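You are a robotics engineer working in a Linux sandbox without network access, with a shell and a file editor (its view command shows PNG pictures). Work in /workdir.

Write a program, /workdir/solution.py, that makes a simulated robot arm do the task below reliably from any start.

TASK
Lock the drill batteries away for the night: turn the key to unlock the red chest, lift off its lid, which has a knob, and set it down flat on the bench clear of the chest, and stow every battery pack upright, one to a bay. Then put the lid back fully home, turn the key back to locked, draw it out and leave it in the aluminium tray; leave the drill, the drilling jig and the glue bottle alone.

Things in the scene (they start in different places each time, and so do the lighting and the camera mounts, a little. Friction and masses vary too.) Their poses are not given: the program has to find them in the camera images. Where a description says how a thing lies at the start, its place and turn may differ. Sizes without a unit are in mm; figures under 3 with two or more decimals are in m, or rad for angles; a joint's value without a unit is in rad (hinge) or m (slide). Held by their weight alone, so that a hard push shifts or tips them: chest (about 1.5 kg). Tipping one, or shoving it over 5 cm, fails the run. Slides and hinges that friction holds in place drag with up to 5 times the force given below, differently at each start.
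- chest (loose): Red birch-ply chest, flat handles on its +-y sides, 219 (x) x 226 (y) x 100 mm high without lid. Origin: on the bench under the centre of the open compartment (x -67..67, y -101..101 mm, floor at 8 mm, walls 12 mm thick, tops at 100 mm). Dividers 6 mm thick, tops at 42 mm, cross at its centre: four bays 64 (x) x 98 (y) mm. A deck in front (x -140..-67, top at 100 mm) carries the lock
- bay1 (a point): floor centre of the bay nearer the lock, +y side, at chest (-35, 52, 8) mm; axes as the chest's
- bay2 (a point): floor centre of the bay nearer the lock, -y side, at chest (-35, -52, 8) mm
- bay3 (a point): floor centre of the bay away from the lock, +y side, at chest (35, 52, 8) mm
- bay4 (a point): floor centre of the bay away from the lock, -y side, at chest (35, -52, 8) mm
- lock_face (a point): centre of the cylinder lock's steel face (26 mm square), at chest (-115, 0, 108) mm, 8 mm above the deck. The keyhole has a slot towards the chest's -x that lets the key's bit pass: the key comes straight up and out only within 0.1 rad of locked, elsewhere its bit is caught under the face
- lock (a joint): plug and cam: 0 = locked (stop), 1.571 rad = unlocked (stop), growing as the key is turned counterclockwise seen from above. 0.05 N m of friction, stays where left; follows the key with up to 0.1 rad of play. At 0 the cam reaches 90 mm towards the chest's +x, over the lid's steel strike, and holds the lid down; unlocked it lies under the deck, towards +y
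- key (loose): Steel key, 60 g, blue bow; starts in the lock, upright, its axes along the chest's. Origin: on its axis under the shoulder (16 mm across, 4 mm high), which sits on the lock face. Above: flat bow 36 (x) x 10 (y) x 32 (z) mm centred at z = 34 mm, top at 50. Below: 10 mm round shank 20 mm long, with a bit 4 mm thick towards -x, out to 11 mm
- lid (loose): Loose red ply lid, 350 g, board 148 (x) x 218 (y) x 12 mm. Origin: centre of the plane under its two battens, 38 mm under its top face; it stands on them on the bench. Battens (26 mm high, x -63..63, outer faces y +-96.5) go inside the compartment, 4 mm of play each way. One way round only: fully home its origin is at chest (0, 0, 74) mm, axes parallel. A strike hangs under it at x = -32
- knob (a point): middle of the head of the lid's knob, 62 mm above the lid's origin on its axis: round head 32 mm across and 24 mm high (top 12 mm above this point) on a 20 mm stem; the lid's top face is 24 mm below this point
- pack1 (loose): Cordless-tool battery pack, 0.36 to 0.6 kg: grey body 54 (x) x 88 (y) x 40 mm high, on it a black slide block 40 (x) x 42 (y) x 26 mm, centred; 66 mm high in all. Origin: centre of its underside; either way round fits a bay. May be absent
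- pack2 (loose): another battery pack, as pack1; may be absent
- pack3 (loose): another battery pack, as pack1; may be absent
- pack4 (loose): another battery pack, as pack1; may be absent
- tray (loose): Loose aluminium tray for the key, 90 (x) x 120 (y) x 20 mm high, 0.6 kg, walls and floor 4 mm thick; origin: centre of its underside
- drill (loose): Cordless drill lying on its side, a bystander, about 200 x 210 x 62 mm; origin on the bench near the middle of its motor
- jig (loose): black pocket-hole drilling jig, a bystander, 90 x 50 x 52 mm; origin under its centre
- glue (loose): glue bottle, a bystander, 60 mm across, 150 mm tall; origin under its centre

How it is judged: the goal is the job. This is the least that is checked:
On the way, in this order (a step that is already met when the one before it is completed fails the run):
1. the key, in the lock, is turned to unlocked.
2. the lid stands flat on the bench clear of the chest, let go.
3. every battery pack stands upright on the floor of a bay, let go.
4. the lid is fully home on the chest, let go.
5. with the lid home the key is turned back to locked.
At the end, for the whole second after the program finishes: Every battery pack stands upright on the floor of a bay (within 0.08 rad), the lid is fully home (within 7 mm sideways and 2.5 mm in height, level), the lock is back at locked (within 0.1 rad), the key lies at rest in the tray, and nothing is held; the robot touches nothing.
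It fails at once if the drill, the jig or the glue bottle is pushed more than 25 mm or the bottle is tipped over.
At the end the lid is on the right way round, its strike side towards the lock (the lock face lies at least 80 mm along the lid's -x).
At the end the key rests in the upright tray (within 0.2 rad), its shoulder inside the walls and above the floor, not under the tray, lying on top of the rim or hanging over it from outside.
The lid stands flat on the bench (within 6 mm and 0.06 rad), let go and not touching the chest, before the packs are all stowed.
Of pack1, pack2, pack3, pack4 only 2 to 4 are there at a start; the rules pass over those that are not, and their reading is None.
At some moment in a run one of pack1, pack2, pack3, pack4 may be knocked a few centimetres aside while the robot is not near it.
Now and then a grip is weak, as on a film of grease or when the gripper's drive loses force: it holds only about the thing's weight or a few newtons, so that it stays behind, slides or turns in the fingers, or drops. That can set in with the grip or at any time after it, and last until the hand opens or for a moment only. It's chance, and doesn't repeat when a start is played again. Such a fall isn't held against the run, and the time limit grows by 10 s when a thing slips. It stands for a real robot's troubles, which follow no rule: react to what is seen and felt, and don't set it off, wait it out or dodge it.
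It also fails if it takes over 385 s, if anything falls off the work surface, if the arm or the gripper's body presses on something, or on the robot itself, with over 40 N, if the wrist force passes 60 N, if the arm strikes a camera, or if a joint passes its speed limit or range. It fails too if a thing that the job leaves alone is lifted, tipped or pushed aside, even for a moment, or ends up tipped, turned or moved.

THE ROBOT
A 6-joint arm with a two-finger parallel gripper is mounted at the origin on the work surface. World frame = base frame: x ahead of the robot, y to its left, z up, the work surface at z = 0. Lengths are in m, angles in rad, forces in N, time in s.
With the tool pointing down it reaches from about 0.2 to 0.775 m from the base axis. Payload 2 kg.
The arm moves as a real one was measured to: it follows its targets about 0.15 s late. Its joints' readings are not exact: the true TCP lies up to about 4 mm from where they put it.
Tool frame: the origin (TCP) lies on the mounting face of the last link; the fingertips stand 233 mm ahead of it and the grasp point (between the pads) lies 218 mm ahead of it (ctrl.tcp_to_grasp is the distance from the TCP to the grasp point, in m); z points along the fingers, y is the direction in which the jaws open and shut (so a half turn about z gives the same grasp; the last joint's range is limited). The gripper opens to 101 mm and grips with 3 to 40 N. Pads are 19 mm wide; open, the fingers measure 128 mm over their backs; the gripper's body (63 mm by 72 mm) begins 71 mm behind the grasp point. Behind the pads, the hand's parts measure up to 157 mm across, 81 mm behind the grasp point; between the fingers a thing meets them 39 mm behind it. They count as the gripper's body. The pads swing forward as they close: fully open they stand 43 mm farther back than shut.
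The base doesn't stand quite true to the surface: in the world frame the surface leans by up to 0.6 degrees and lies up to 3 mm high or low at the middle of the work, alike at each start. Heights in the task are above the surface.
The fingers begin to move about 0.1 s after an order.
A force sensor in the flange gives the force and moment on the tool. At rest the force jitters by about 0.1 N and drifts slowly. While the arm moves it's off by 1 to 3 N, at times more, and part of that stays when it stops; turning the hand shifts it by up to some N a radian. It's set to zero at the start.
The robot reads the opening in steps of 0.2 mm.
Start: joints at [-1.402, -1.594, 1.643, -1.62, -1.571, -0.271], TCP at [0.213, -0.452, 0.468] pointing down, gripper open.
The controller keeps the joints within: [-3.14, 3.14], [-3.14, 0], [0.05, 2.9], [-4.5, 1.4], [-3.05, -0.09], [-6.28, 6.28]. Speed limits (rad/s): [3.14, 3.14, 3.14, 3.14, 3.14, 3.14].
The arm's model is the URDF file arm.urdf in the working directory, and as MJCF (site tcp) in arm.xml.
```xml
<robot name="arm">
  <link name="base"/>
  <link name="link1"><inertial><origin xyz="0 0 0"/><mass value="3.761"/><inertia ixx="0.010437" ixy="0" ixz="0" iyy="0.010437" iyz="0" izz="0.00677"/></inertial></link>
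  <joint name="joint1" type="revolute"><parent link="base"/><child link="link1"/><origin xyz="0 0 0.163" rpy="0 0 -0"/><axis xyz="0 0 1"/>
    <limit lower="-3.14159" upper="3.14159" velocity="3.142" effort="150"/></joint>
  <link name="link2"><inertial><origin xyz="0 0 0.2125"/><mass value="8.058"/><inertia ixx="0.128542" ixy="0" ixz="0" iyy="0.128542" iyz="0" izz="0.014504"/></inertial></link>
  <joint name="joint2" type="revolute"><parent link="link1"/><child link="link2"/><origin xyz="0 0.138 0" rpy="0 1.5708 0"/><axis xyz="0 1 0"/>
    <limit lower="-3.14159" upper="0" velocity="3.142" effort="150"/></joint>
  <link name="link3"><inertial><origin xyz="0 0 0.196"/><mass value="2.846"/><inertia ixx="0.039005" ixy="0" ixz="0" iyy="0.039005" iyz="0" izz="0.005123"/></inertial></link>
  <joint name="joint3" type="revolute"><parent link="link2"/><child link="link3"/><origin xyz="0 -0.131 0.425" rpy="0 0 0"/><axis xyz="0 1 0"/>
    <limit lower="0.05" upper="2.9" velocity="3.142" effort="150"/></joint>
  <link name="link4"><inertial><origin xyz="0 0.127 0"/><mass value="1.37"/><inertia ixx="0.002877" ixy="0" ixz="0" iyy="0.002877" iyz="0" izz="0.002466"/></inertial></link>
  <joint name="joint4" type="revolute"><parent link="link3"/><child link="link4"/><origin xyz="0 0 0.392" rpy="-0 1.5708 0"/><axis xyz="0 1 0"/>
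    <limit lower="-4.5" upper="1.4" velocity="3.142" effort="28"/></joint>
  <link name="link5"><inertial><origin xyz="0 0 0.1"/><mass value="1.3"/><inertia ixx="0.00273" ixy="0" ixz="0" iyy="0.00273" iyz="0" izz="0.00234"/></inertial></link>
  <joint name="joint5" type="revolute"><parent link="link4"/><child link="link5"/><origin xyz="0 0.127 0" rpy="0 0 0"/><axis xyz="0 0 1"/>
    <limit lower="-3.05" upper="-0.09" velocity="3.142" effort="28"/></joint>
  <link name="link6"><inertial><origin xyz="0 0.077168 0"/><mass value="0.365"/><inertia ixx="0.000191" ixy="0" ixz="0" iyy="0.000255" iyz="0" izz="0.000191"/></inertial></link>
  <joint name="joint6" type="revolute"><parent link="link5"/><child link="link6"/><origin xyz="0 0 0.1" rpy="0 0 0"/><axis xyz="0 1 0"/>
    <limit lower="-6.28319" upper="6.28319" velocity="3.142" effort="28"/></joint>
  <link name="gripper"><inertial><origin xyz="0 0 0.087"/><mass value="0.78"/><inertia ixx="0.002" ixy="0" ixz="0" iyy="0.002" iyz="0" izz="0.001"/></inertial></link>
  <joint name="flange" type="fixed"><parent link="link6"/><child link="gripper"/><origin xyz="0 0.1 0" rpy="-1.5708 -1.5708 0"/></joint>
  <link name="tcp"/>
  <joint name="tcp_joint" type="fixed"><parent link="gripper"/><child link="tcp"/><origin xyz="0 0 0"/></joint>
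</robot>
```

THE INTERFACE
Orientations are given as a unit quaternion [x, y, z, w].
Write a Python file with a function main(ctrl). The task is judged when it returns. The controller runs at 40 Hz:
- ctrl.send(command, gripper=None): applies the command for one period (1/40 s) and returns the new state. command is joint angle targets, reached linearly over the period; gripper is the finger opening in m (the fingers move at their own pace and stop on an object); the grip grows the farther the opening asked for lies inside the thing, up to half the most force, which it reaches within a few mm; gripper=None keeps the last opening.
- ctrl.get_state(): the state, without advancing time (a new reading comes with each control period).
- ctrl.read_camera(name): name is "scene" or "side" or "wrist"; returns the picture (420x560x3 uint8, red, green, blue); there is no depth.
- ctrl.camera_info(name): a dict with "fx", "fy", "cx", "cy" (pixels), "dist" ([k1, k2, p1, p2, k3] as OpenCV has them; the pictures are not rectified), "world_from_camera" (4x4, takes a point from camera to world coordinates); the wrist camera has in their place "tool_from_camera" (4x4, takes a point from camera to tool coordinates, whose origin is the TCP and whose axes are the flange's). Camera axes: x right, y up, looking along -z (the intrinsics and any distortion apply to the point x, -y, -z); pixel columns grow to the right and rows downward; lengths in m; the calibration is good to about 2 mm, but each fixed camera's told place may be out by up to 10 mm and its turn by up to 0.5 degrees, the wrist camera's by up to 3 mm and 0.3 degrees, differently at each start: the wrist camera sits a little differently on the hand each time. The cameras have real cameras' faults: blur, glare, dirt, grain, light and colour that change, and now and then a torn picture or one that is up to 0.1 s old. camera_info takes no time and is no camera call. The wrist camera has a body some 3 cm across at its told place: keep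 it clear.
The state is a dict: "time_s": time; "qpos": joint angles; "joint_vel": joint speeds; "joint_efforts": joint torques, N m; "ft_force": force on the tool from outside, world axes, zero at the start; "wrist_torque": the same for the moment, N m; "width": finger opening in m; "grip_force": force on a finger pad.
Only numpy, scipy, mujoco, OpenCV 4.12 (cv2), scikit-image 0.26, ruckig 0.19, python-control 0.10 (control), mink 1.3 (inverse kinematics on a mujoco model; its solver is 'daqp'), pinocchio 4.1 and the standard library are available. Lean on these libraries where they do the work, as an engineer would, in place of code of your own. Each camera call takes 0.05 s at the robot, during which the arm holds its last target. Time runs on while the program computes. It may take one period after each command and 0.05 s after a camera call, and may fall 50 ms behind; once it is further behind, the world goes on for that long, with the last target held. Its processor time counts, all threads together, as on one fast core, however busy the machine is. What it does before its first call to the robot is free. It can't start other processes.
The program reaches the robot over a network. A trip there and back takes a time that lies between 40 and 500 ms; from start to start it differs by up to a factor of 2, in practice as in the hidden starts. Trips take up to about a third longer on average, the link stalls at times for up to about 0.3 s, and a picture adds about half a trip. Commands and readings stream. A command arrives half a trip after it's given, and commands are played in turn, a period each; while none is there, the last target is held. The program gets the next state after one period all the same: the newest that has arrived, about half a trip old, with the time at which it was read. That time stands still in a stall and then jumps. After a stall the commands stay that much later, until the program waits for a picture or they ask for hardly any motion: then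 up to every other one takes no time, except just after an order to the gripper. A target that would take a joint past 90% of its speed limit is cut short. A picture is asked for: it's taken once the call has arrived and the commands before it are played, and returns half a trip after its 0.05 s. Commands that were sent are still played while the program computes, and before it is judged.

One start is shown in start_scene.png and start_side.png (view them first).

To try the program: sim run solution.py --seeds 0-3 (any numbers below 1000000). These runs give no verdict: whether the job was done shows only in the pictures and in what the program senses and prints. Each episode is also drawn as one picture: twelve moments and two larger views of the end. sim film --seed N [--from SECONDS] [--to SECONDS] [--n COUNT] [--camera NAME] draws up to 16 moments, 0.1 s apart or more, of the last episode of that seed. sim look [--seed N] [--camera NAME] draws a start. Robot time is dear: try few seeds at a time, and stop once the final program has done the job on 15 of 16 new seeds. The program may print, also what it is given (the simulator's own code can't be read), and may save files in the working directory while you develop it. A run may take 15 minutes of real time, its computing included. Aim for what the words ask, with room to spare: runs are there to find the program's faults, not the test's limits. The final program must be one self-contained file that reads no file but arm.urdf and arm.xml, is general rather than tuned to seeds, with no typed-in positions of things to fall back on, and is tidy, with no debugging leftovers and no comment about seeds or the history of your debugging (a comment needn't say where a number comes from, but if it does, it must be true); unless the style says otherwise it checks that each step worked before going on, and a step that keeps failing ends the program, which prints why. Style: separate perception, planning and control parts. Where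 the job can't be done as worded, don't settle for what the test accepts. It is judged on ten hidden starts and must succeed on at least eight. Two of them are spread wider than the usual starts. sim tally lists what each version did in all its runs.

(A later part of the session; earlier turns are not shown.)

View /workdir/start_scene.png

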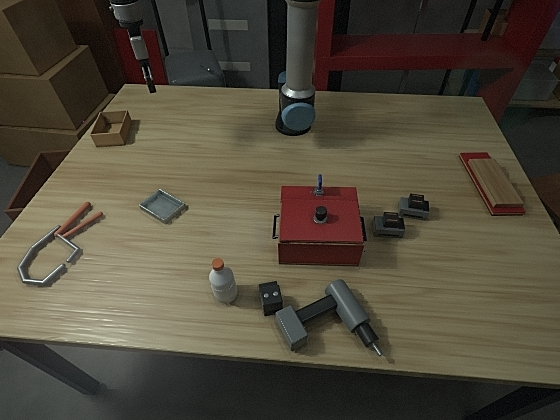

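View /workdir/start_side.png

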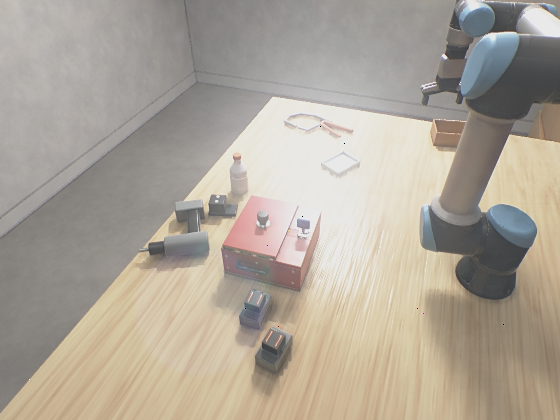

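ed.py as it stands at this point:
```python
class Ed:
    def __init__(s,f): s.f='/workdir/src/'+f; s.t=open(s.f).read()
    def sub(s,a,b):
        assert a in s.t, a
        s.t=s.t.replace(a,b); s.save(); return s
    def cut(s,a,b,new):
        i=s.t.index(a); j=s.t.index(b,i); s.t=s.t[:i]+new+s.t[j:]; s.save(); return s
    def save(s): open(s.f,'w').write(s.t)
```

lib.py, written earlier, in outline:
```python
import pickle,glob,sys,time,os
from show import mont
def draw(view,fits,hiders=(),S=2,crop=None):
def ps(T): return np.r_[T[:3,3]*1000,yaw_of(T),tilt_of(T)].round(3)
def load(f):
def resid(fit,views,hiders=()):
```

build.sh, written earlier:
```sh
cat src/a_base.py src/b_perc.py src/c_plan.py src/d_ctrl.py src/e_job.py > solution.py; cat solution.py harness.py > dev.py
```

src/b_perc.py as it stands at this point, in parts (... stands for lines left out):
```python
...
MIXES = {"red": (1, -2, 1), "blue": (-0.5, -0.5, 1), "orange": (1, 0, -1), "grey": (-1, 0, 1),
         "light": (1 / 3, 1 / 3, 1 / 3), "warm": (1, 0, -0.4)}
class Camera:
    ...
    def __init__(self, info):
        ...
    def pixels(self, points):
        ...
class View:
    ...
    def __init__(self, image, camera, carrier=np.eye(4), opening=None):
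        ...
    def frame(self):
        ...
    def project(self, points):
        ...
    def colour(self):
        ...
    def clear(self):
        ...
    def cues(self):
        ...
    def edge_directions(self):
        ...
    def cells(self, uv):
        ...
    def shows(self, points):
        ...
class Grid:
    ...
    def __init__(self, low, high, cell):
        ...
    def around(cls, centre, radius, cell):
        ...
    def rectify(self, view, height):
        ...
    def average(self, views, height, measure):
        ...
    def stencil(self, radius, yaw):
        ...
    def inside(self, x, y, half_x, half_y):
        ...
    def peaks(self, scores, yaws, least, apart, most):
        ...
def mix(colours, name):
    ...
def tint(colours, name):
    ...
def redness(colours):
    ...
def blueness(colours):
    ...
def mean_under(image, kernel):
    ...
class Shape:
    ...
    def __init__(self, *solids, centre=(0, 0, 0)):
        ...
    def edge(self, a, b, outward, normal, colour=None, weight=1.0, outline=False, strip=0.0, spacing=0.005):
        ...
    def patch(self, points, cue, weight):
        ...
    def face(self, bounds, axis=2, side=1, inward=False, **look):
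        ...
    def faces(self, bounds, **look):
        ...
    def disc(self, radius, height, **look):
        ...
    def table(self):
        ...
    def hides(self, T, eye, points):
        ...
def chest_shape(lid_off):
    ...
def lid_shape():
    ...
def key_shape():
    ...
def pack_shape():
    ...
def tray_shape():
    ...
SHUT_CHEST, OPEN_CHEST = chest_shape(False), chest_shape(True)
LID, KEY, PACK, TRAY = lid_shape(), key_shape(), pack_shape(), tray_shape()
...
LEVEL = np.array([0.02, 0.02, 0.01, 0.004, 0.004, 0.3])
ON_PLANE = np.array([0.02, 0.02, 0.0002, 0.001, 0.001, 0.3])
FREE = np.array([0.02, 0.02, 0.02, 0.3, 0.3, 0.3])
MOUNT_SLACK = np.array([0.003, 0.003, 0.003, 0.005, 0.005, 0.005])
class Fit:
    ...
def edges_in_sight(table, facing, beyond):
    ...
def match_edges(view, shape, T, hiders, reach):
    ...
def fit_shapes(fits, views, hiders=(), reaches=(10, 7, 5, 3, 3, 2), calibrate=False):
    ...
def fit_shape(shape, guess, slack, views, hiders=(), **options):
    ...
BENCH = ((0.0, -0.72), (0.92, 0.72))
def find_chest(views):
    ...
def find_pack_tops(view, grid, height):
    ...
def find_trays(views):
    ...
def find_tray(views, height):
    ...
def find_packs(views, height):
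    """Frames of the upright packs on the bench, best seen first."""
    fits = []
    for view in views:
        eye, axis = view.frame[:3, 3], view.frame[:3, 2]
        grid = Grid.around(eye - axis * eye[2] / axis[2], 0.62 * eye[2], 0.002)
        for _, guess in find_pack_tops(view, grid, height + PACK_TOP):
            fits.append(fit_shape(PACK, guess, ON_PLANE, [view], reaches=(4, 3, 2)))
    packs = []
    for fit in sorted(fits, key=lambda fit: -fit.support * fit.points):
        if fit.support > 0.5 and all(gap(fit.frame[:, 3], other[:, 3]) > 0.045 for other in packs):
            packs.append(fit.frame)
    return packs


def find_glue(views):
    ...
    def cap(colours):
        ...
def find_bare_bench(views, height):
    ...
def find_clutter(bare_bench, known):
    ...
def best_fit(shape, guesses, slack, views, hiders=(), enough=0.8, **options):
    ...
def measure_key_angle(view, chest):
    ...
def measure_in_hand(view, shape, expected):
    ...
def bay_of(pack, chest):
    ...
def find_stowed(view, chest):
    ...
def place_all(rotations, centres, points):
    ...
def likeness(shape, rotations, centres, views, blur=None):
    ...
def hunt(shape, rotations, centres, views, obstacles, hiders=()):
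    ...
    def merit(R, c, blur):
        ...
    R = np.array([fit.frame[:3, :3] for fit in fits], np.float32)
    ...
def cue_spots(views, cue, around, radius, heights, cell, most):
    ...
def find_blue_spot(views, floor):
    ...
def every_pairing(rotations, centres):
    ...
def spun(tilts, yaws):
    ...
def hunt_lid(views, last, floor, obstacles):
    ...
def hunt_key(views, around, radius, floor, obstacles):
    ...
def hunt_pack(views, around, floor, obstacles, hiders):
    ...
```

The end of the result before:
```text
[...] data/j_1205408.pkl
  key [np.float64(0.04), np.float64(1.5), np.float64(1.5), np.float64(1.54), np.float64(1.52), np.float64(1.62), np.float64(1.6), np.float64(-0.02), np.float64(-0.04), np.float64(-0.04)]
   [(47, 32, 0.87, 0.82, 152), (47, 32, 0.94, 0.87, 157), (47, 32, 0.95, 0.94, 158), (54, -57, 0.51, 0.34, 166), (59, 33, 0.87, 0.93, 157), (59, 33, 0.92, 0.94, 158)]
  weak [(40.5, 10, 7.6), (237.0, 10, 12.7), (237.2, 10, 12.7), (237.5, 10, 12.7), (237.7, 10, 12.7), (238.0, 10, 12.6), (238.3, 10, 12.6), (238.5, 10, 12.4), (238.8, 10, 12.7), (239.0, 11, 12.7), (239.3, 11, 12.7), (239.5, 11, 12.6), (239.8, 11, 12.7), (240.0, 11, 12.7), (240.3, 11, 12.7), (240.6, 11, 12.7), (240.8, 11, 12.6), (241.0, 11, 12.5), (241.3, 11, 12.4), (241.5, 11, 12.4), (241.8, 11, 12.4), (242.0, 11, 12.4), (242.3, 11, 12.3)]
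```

```bash
cd /workdir; python - <<'E'
from ed import Ed
Ed('b_perc.py').sub('if fit.support > 0.5 and all(gap','if fit.support > 0.62 and all(gap')
E
cat >> harness.py <<'E'

def make_inject(plan):
    """plan: {(kind, nth carry): (share of the carry, extra opening)}"""
    def inject():
        carry,play,tick=Job.carry,Robot.play,Robot.tick; n={}; S={'arm':None,'left':None,'hold':0}
        def c2(self,goal):
            k={id(LID):'lid',id(PACK):'pack',id(KEY):'key'}[id(self.load.shape)]; n[k]=n.get(k,0)+1; S['arm']=plan.get((k,n[k])); return carry(self,goal)
        def p2(self,joints,stop):
            if S['arm']:
                share,S['extra']=S['arm']; S['arm']=None
                if share>1: S['left']=int(len(joints)+(share-1)*40)
                else:
                    P=np.array([self.kinematics.hand(q)[:2,3] for q in joints]); d=np.r_[0,np.cumsum(np.linalg.norm(np.diff(P,axis=0),axis=1))]; S['left']=max(1,int(np.argmax(d>=share*d[-1]))-2)
            return play(self,joints,stop)
        def t2(self,q=None):
            if S['left'] is not None:
                S['left']-=1
                if S['left']<=0: S['left']=None; S['hold']=16; S['w']=self.width+S['extra']; print('INJECT',round(self.time,1))
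            if S['hold']>0:
                S['hold']-=1; o=self.opening; self.opening=S['w']; tick(self,q); self.opening=o
            else: tick(self,q)
        Job.carry,Robot.play,Robot.tick=c2,p2,t2
    return inject
E
cat > inj.sh <<'E'
# inj.sh name seed plan
cat dev.py > inj_$1.py; echo "inject=make_inject($3)" >> inj_$1.py; sim run inj_$1.py --seeds $2 > inj_$1.log 2>&1
E
sh build.sh
sh inj.sh a 3 "{('lid',1):(0.3,0.002),('key',1):(0.3,0.002)}" &
sh inj.sh b 7 "{('pack',1):(0.72,0.002)}" &
sh inj.sh c 6 "{('pack',1):(0.88,0.002),('lid',2):(0.93,0.002)}" &
wait; grep -hv "INSPECT\|SHORT" inj_[abc].log
```

```text
seed 3: ran (281.09 s, 26.46 s of it while the program computed)
  peaks (forces smoothed over 0.04 s; joint_speed as a share of its limit): {'wrist_N': 23.76, 'joint_speed': 0.7}
  printed:
     17.7 s  done: survey the bench
     30.8 s  done: measure the chest
    KEY 1.5400000000000016 0.3570575686612415 0.00946
     43.3 s  done: unlock the chest
    LID 0.8423016032849956 [ 0.0006  0.0003 -0.0001] 0.017857201610519256
    INJECT 54.3
     56.2 s  failed to set the lid aside: it slipped out of the fingers
    LID 0.368519811766332 [ 0.0026 -0.0023 -0.0602] 0.3790033916769838
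    HUNTLID 0.9670905533047166 [[ 0.982  0.002  0.191 -0.017]
     [-0.003  1.     0.002 -0.001]
     [-0.191 -0.003  0.982  0.09 ]
     [ 0.     0.     0.     1.   ]]
    LID 0.9790322580645161 [ 0.0003 -0.0006 -0.0011] 0.010261028474345528
     96.3 s  done: set the lid aside
     98.5 s  done: look into the chest
     98.5 s  done: count the packs
    PACK 0.9076961847986624 [-0.0036  0.0002  0.0009]
    123.8 s  done: stow a pack
    123.8 s  done: count the packs
    PACK 0.9610091743119266 [-0.0275  0.0713  0.    ]
    PACK 0.9111018468010678 [-0.0006 -0.0006  0.0006]
    155.8 s  done: stow a pack
    168.9 s  done: count the packs
    LID 0.9741935483870968 [-0.0001 -0.      0.    ] 0.010509374303434049
    LID 0.9729107257740892 [ 0.0004 -0.0007 -0.0002] 0.0032690915994813895
    194.0 s  done: put the lid home
    TRAY 0.8956162378490935 [-0.0007  0.002   0.0002]
    197.7 s  done: measure the tray
    KEY -0.09999999999999981 0.39866080702878093 0.00946
    211.2 s  done: lock the chest
    INJECT 217.7
    220.1 s  failed to leave the key in the tray: it slipped out of the fingers
    HUNTKEY 0.8803543330191802 [[ 0.881  0.235  0.411  0.061]
     [ 0.473 -0.419 -0.775 -0.015]
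     [-0.01   0.877 -0.48   0.025]
     [ 0.     0.     0.     1.   ]]
    231.6 s  failed to leave the key in the tray: the hand does not fit there
    HUNTKEY 0.8788659793814433 [[ 0.872  0.282  0.401  0.061]
     [ 0.449 -0.131 -0.884 -0.011]
     [-0.196  0.951 -0.241  0.016]
     [ 0.     0.     0.     1.   ]]
    241.9 s  failed to leave the key in the tray: the hand does not fit there
    HUNTKEY 0.8049742637639349 [[ 0.884  0.205  0.42   0.06 ]
     [ 0.467 -0.34  -0.817 -0.013]
     [-0.024  0.918 -0.396  0.021]
     [ 0.     0.     0.     1.   ]]
    253.7 s  failed to leave the key in the tray: the hand does not fit there
    HUNTKEY 0.8737113402061856 [[ 0.854  0.331  0.401  0.061]
     [ 0.45  -0.086 -0.889 -0.011]
     [-0.26   0.94  -0.222  0.015]
     [ 0.     0.     0.     1.   ]]
    265.0 s  failed to leave the key in the tray: the hand does not fit there
    HUNTKEY 0.884020618556701 [[ 0.868  0.291  0.402  0.061]
     [ 0.45  -0.12  -0.885 -0.011]
     [-0.21   0.949 -0.235  0.015]
     [ 0.     0.     0.     1.   ]]
    277.0 s  failed to leave the key in the tray: the hand does not fit there
    Stopped: could not leave the key in the tray in 6 tries: the hand does not fit there
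    data/j_1192016.pkl
seed 3 drawn, picture: /workdir/pics/film_20_3.png
1 run
seed 7: ran (261.12 s, 15.36 s of it while the program computed)
  peaks (forces smoothed over 0.04 s; joint_speed as a share of its limit): {'wrist_N': 25.34, 'joint_speed': 0.7}
  printed:
     18.6 s  done: survey the bench
     34.5 s  done: measure the chest
    KEY 1.5200000000000016 0.3934091780000412 0.00946
     48.4 s  done: unlock the chest
    LID 0.9793986268685796 [0.0011 0.     0.0001] 0.014516366342507131
    LID 0.99375 [-0.0007 -0.0004 -0.0002] 0.007288555533179964
     76.4 s  done: set the lid aside
     78.7 s  done: look into the chest
     78.7 s  done: count the packs
    PACK 0.9726588022317392 [-0.0572 -0.0255 -0.0021]
    PACK 0.9355608591885441 [ 0.0009 -0.0003  0.0005]
    INJECT 95.7
     97.7 s  failed to stow a pack: it slipped out of the fingers
    HUNTPACK 0.9694809500274456 [[-0.998 -0.068 -0.    -0.093]
     [ 0.068 -0.998 -0.005  0.182]
     [ 0.    -0.005  1.     0.001]
     [ 0.     0.     0.     1.   ]]
    PACK 0.8771643621495862 [ 0.0002 -0.0002 -0.0027]
    123.2 s  failed to stow a pack: it slid in the fingers
    PACK 0.9068027477325216 [-0.0014  0.0002 -0.0007]
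    153.8 s  done: stow a pack
    153.8 s  done: count the packs
    PACK 0.9352207918464936 [-0.0021 -0.0021 -0.0013]
    181.6 s  done: stow a pack
    195.3 s  done: count the packs
    LID 0.982200647249191 [-0.     -0.0001  0.0002] 0.01637601026320599
    LID 0.9757281553398058 [ 0.     -0.0005 -0.0001] 0.004529237073862882
    222.6 s  done: put the lid home
    TRAY 0.9873248655953737 [-0.0022  0.0022 -0.0004]
    226.5 s  done: measure the tray
    KEY -0.0799999999999998 0.39762861959732915 0.00946
    239.9 s  done: lock the chest
    HUNTKEY 0.6990227796288496 [[ 0.087  0.967  0.24   0.008]
     [-0.186  0.252 -0.95   0.016]
     [-0.979  0.038  0.202  0.01 ]
     [ 0.     0.     0.     1.   ]]
    257.7 s  done: leave the key in the tray
    data/j_1176642.pkl
seed 7 drawn, picture: /workdir/pics/film_19_7.png
1 run
seed 6: ran (199.59 s, 32.27 s of it while the program computed)
  peaks (forces smoothed over 0.04 s; joint_speed as a share of its limit): {'wrist_N': 21.71, 'joint_speed': 0.71}
  printed:
     20.0 s  done: survey the bench
     34.8 s  done: measure the chest
    KEY 1.5400000000000016 0.34618856445772417 0.00946
     49.2 s  done: unlock the chest
    LID 0.6874018855131085 [ 0.0009 -0.     -0.    ] 0.014502555890371449
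    HUNTLID 0.8861146053979603 [[ 1.    -0.002 -0.011  0.001]
     [ 0.002  1.     0.002  0.001]
     [ 0.011 -0.002  1.     0.073]
     [ 0.     0.     0.     1.   ]]
    LID 0.9837852888279334 [-0.0008  0.      0.0004] 0.017696484704000464
     97.3 s  done: set the lid aside
    100.0 s  done: look into the chest
    100.0 s  done: count the packs
    PACK 0.9302677990141388 [-0.0059 -0.0018  0.0062]
    INJECT 113.7
    115.5 s  failed to stow a pack: it slipped out of the fingers
    HUNTPACK 0.7192140951900967 [[ 0.994  0.068 -0.08  -0.031]
     [ 0.1   -0.85   0.518  0.044]
     [-0.033 -0.523 -0.852  0.099]
     [ 0.     0.     0.     1.   ]]
    129.8 s  failed to stow a pack: the hand does not fit there
    HUNTPACK 0.8074103511602091 [[ 0.995  0.089 -0.045 -0.033]
     [ 0.084 -0.992 -0.095  0.051]
     [-0.053  0.09  -0.994  0.076]
     [ 0.     0.     0.     1.   ]]
    144.7 s  failed to stow a pack: the hand does not fit there
    HUNTPACK 0.7236170742637065 [[ 0.997  0.05  -0.055 -0.031]
     [ 0.072 -0.843  0.533  0.046]
     [-0.02  -0.535 -0.844  0.103]
     [ 0.     0.     0.     1.   ]]
    161.0 s  failed to stow a pack: the hand does not fit there
    HUNTPACK 0.8221913555782562 [[ 0.994  0.093 -0.063 -0.033]
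     [ 0.087 -0.992 -0.095  0.051]
     [-0.071  0.089 -0.993  0.076]
     [ 0.     0.     0.     1.   ]]
    176.6 s  failed to stow a pack: the hand does not fit there
    HUNTPACK 0.7404328829338531 [[ 0.997  0.046 -0.058 -0.031]
     [ 0.071 -0.825  0.561  0.044]
     [-0.022 -0.563 -0.826  0.103]
     [ 0.     0.     0.     1.   ]]
    194.1 s  failed to stow a pack: the hand does not fit there
    Stopped: could not stow a pack in 6 tries: the hand does not fit there
    data/j_1205408.pkl
seed 6 drawn, picture: /workdir/pics/film_21_6.png
1 run
```

```bash
cd /workdir; grep INSPECT inj_b.log; python - <<'E'
from lib import *
I=[]
for f,ts in (('data/j_1205408.pkl',(52,120,123,126,129)),('data/j_1192016.pkl',(59,223,226,229)),('data/j_1176642.pkl',(104,123,257))):
    r,V,T=loadj(f); T=np.array(T); print(T)
    for t in ts: I.append(V[np.argmin(abs(T-t))].image)
mont(I,4)
E
```

View /workdir/m.png

```text
    INSPECT [-0.3 -0.3  0.2] 0.013
    INSPECT [-0.2 -0.2  0.1] 0.014
    INSPECT [-1.3  0.1  0.5] 0.009
    INSPECT [-0.6  0.4 -9.6] 0.028
    INSPECT [-0.5  0.4  2.6] 0.032
    INSPECT [1.6 0.3 4. ] 0.01
    INSPECT [-1.8 -0.   1.2] 0.046
    INSPECT [1.  0.2 2.2] 0.012
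    INSPECT [1.1 0.3 0. ] 0.009
    INSPECT [ 0.8 -0.1  0.4] 0.008
[  0.4   0.9   5.3   7.8  10.2  12.6  14.9  17.5  20.   25.9  28.8  31.9  34.8  37.9  49.2  52.1  54.2  56.2  59.7  63.   78.8  82.6  95.3  97.3 100.  102.9
 104.9 112.1 118.8 121.2 124.7 129.8 135.8 137.9 141.4 144.7 150.2 152.4 155.8 161.  167.2 169.5 173.  176.6 183.2 185.5 188.9 194.1]
[  0.3   0.8   4.6   6.8   9.   11.   13.2  15.5  17.7  22.9  25.6  28.2  30.8  32.7  43.3  46.   47.7  53.2  58.1  59.9  61.4  64.5  67.5  80.5  83.5  94.6
  96.3  98.5 101.2 102.9 109.3 112.8 123.8 127.  128.8 130.8 132.8 139.1 144.7 155.8 158.  160.2 162.5 164.6 166.7 168.9 172.7 174.5 179.8 183.1 192.3 194.
 196.  197.7 200.3 211.2 223.5 226.5 231.6 235.8 238.9 241.9 245.7 250.7 253.7 257.  261.9 265.  269.  272.1 277. ]
[  0.5   1.    5.    7.3   9.6  12.   14.2  16.5  18.6  26.4  29.1  31.8  34.5  37.5  48.4  51.2  52.9  59.7  63.1  74.5  76.4  78.7  81.6  83.4  85.4  87.4
  93.8 100.8 103.  106.3 109.4 115.5 117.4 123.2 130.  131.9 138.4 142.  153.8 157.1 158.8 165.1 170.6 181.6 183.9 186.3 188.6 190.7 192.9 195.3 199.4 201.3
 206.8 211.  220.7 222.6 224.7 226.5 229.3 239.9 255.8 257.7]
```

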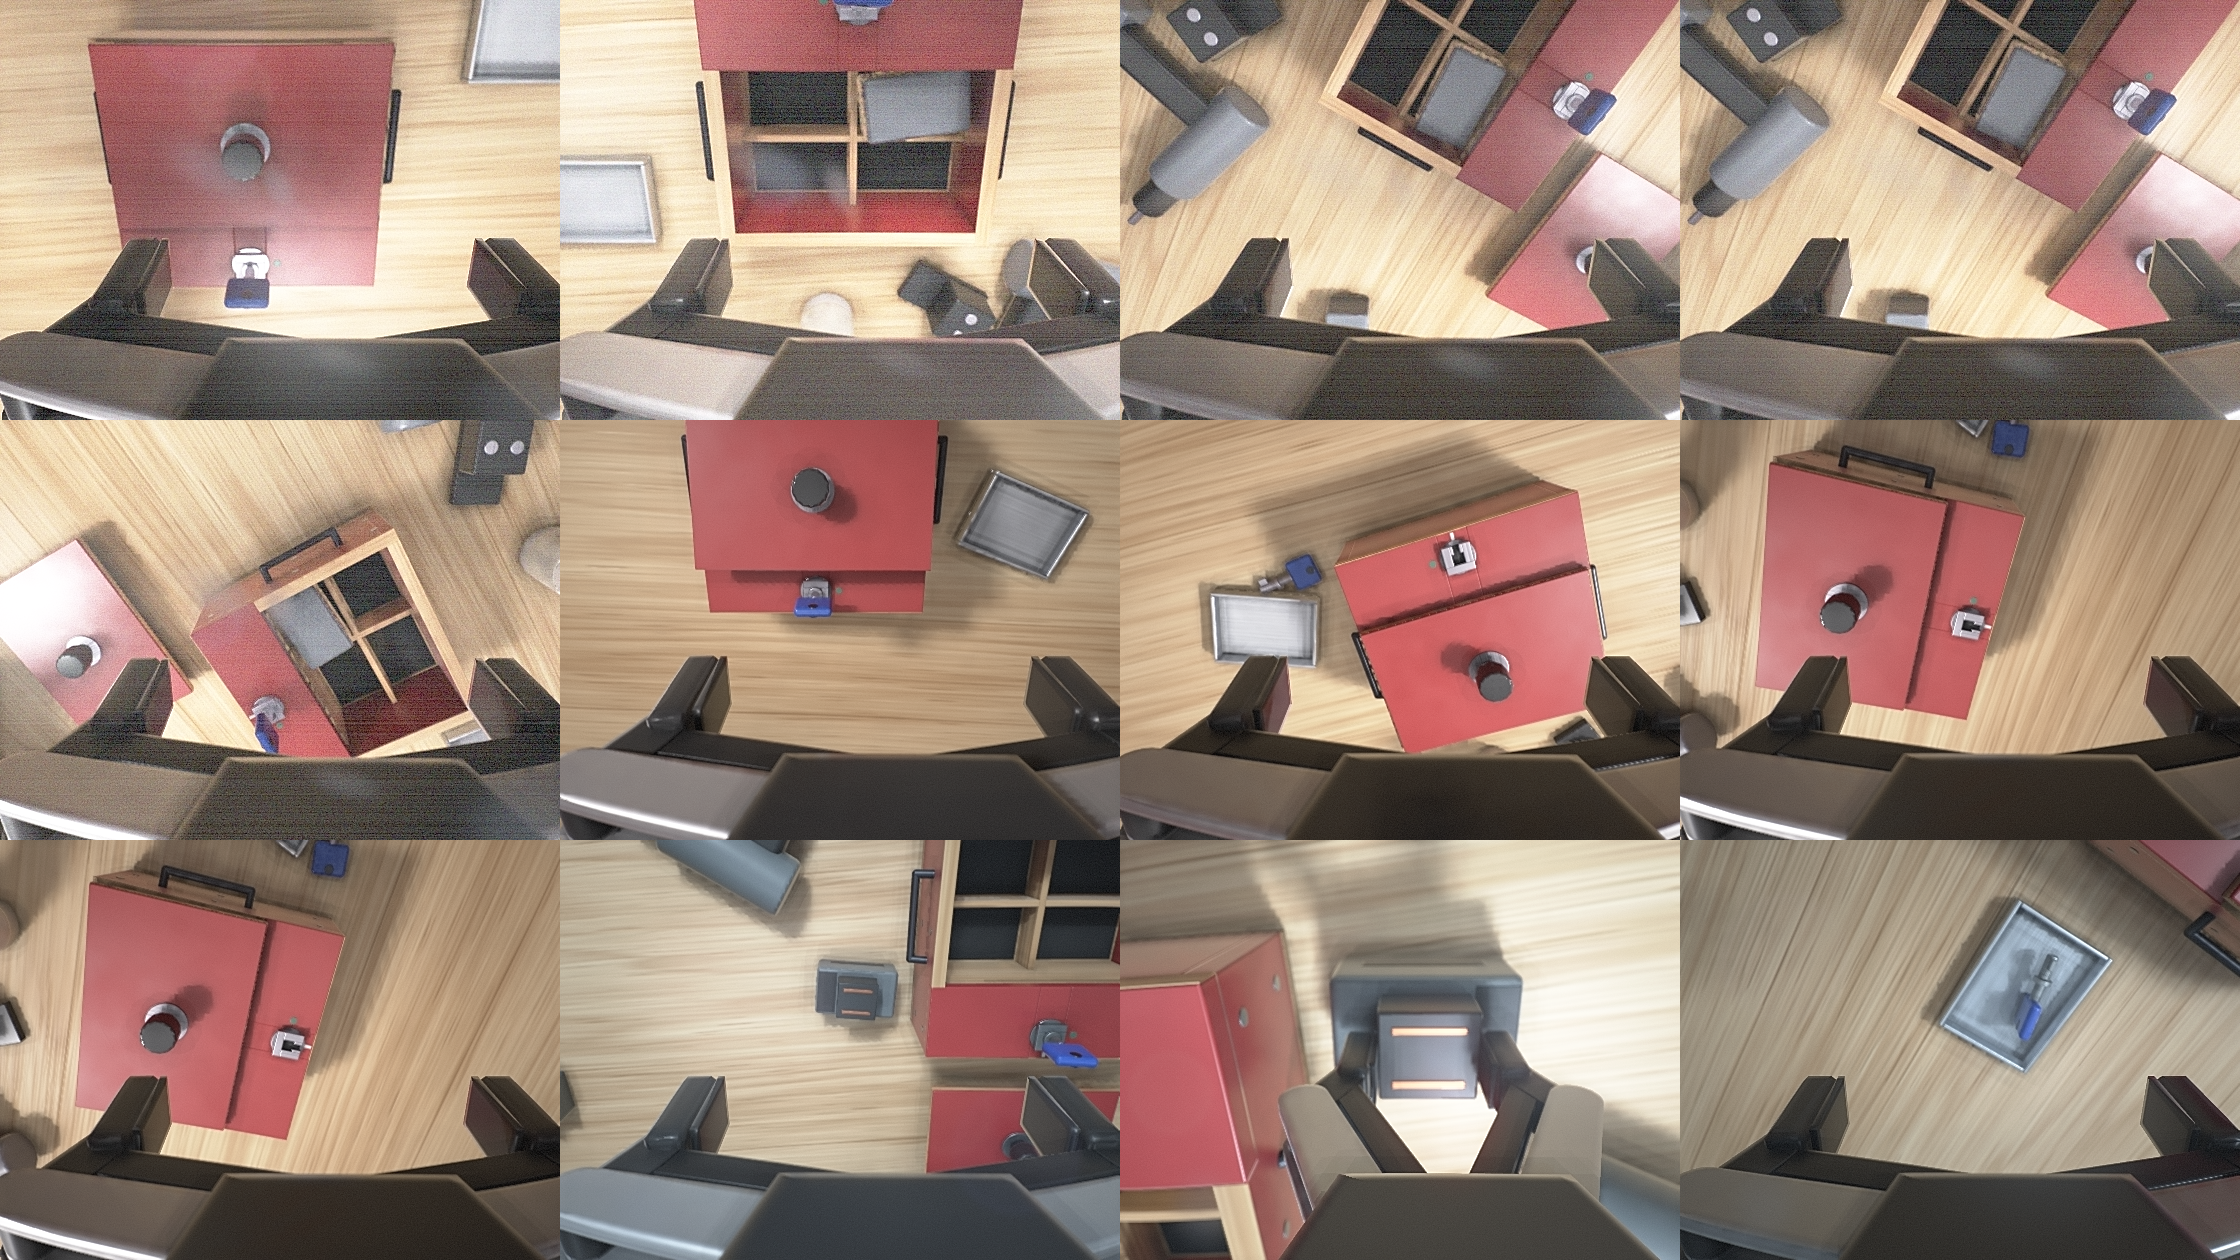

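```bash
cd /workdir; sim film --seed 7 --from 248.5 --to 254 --n 16 --camera wrist
```

```text
picture: /workdir/pics/part_0_7.png
```

View /workdir/pics/part_0_7.png

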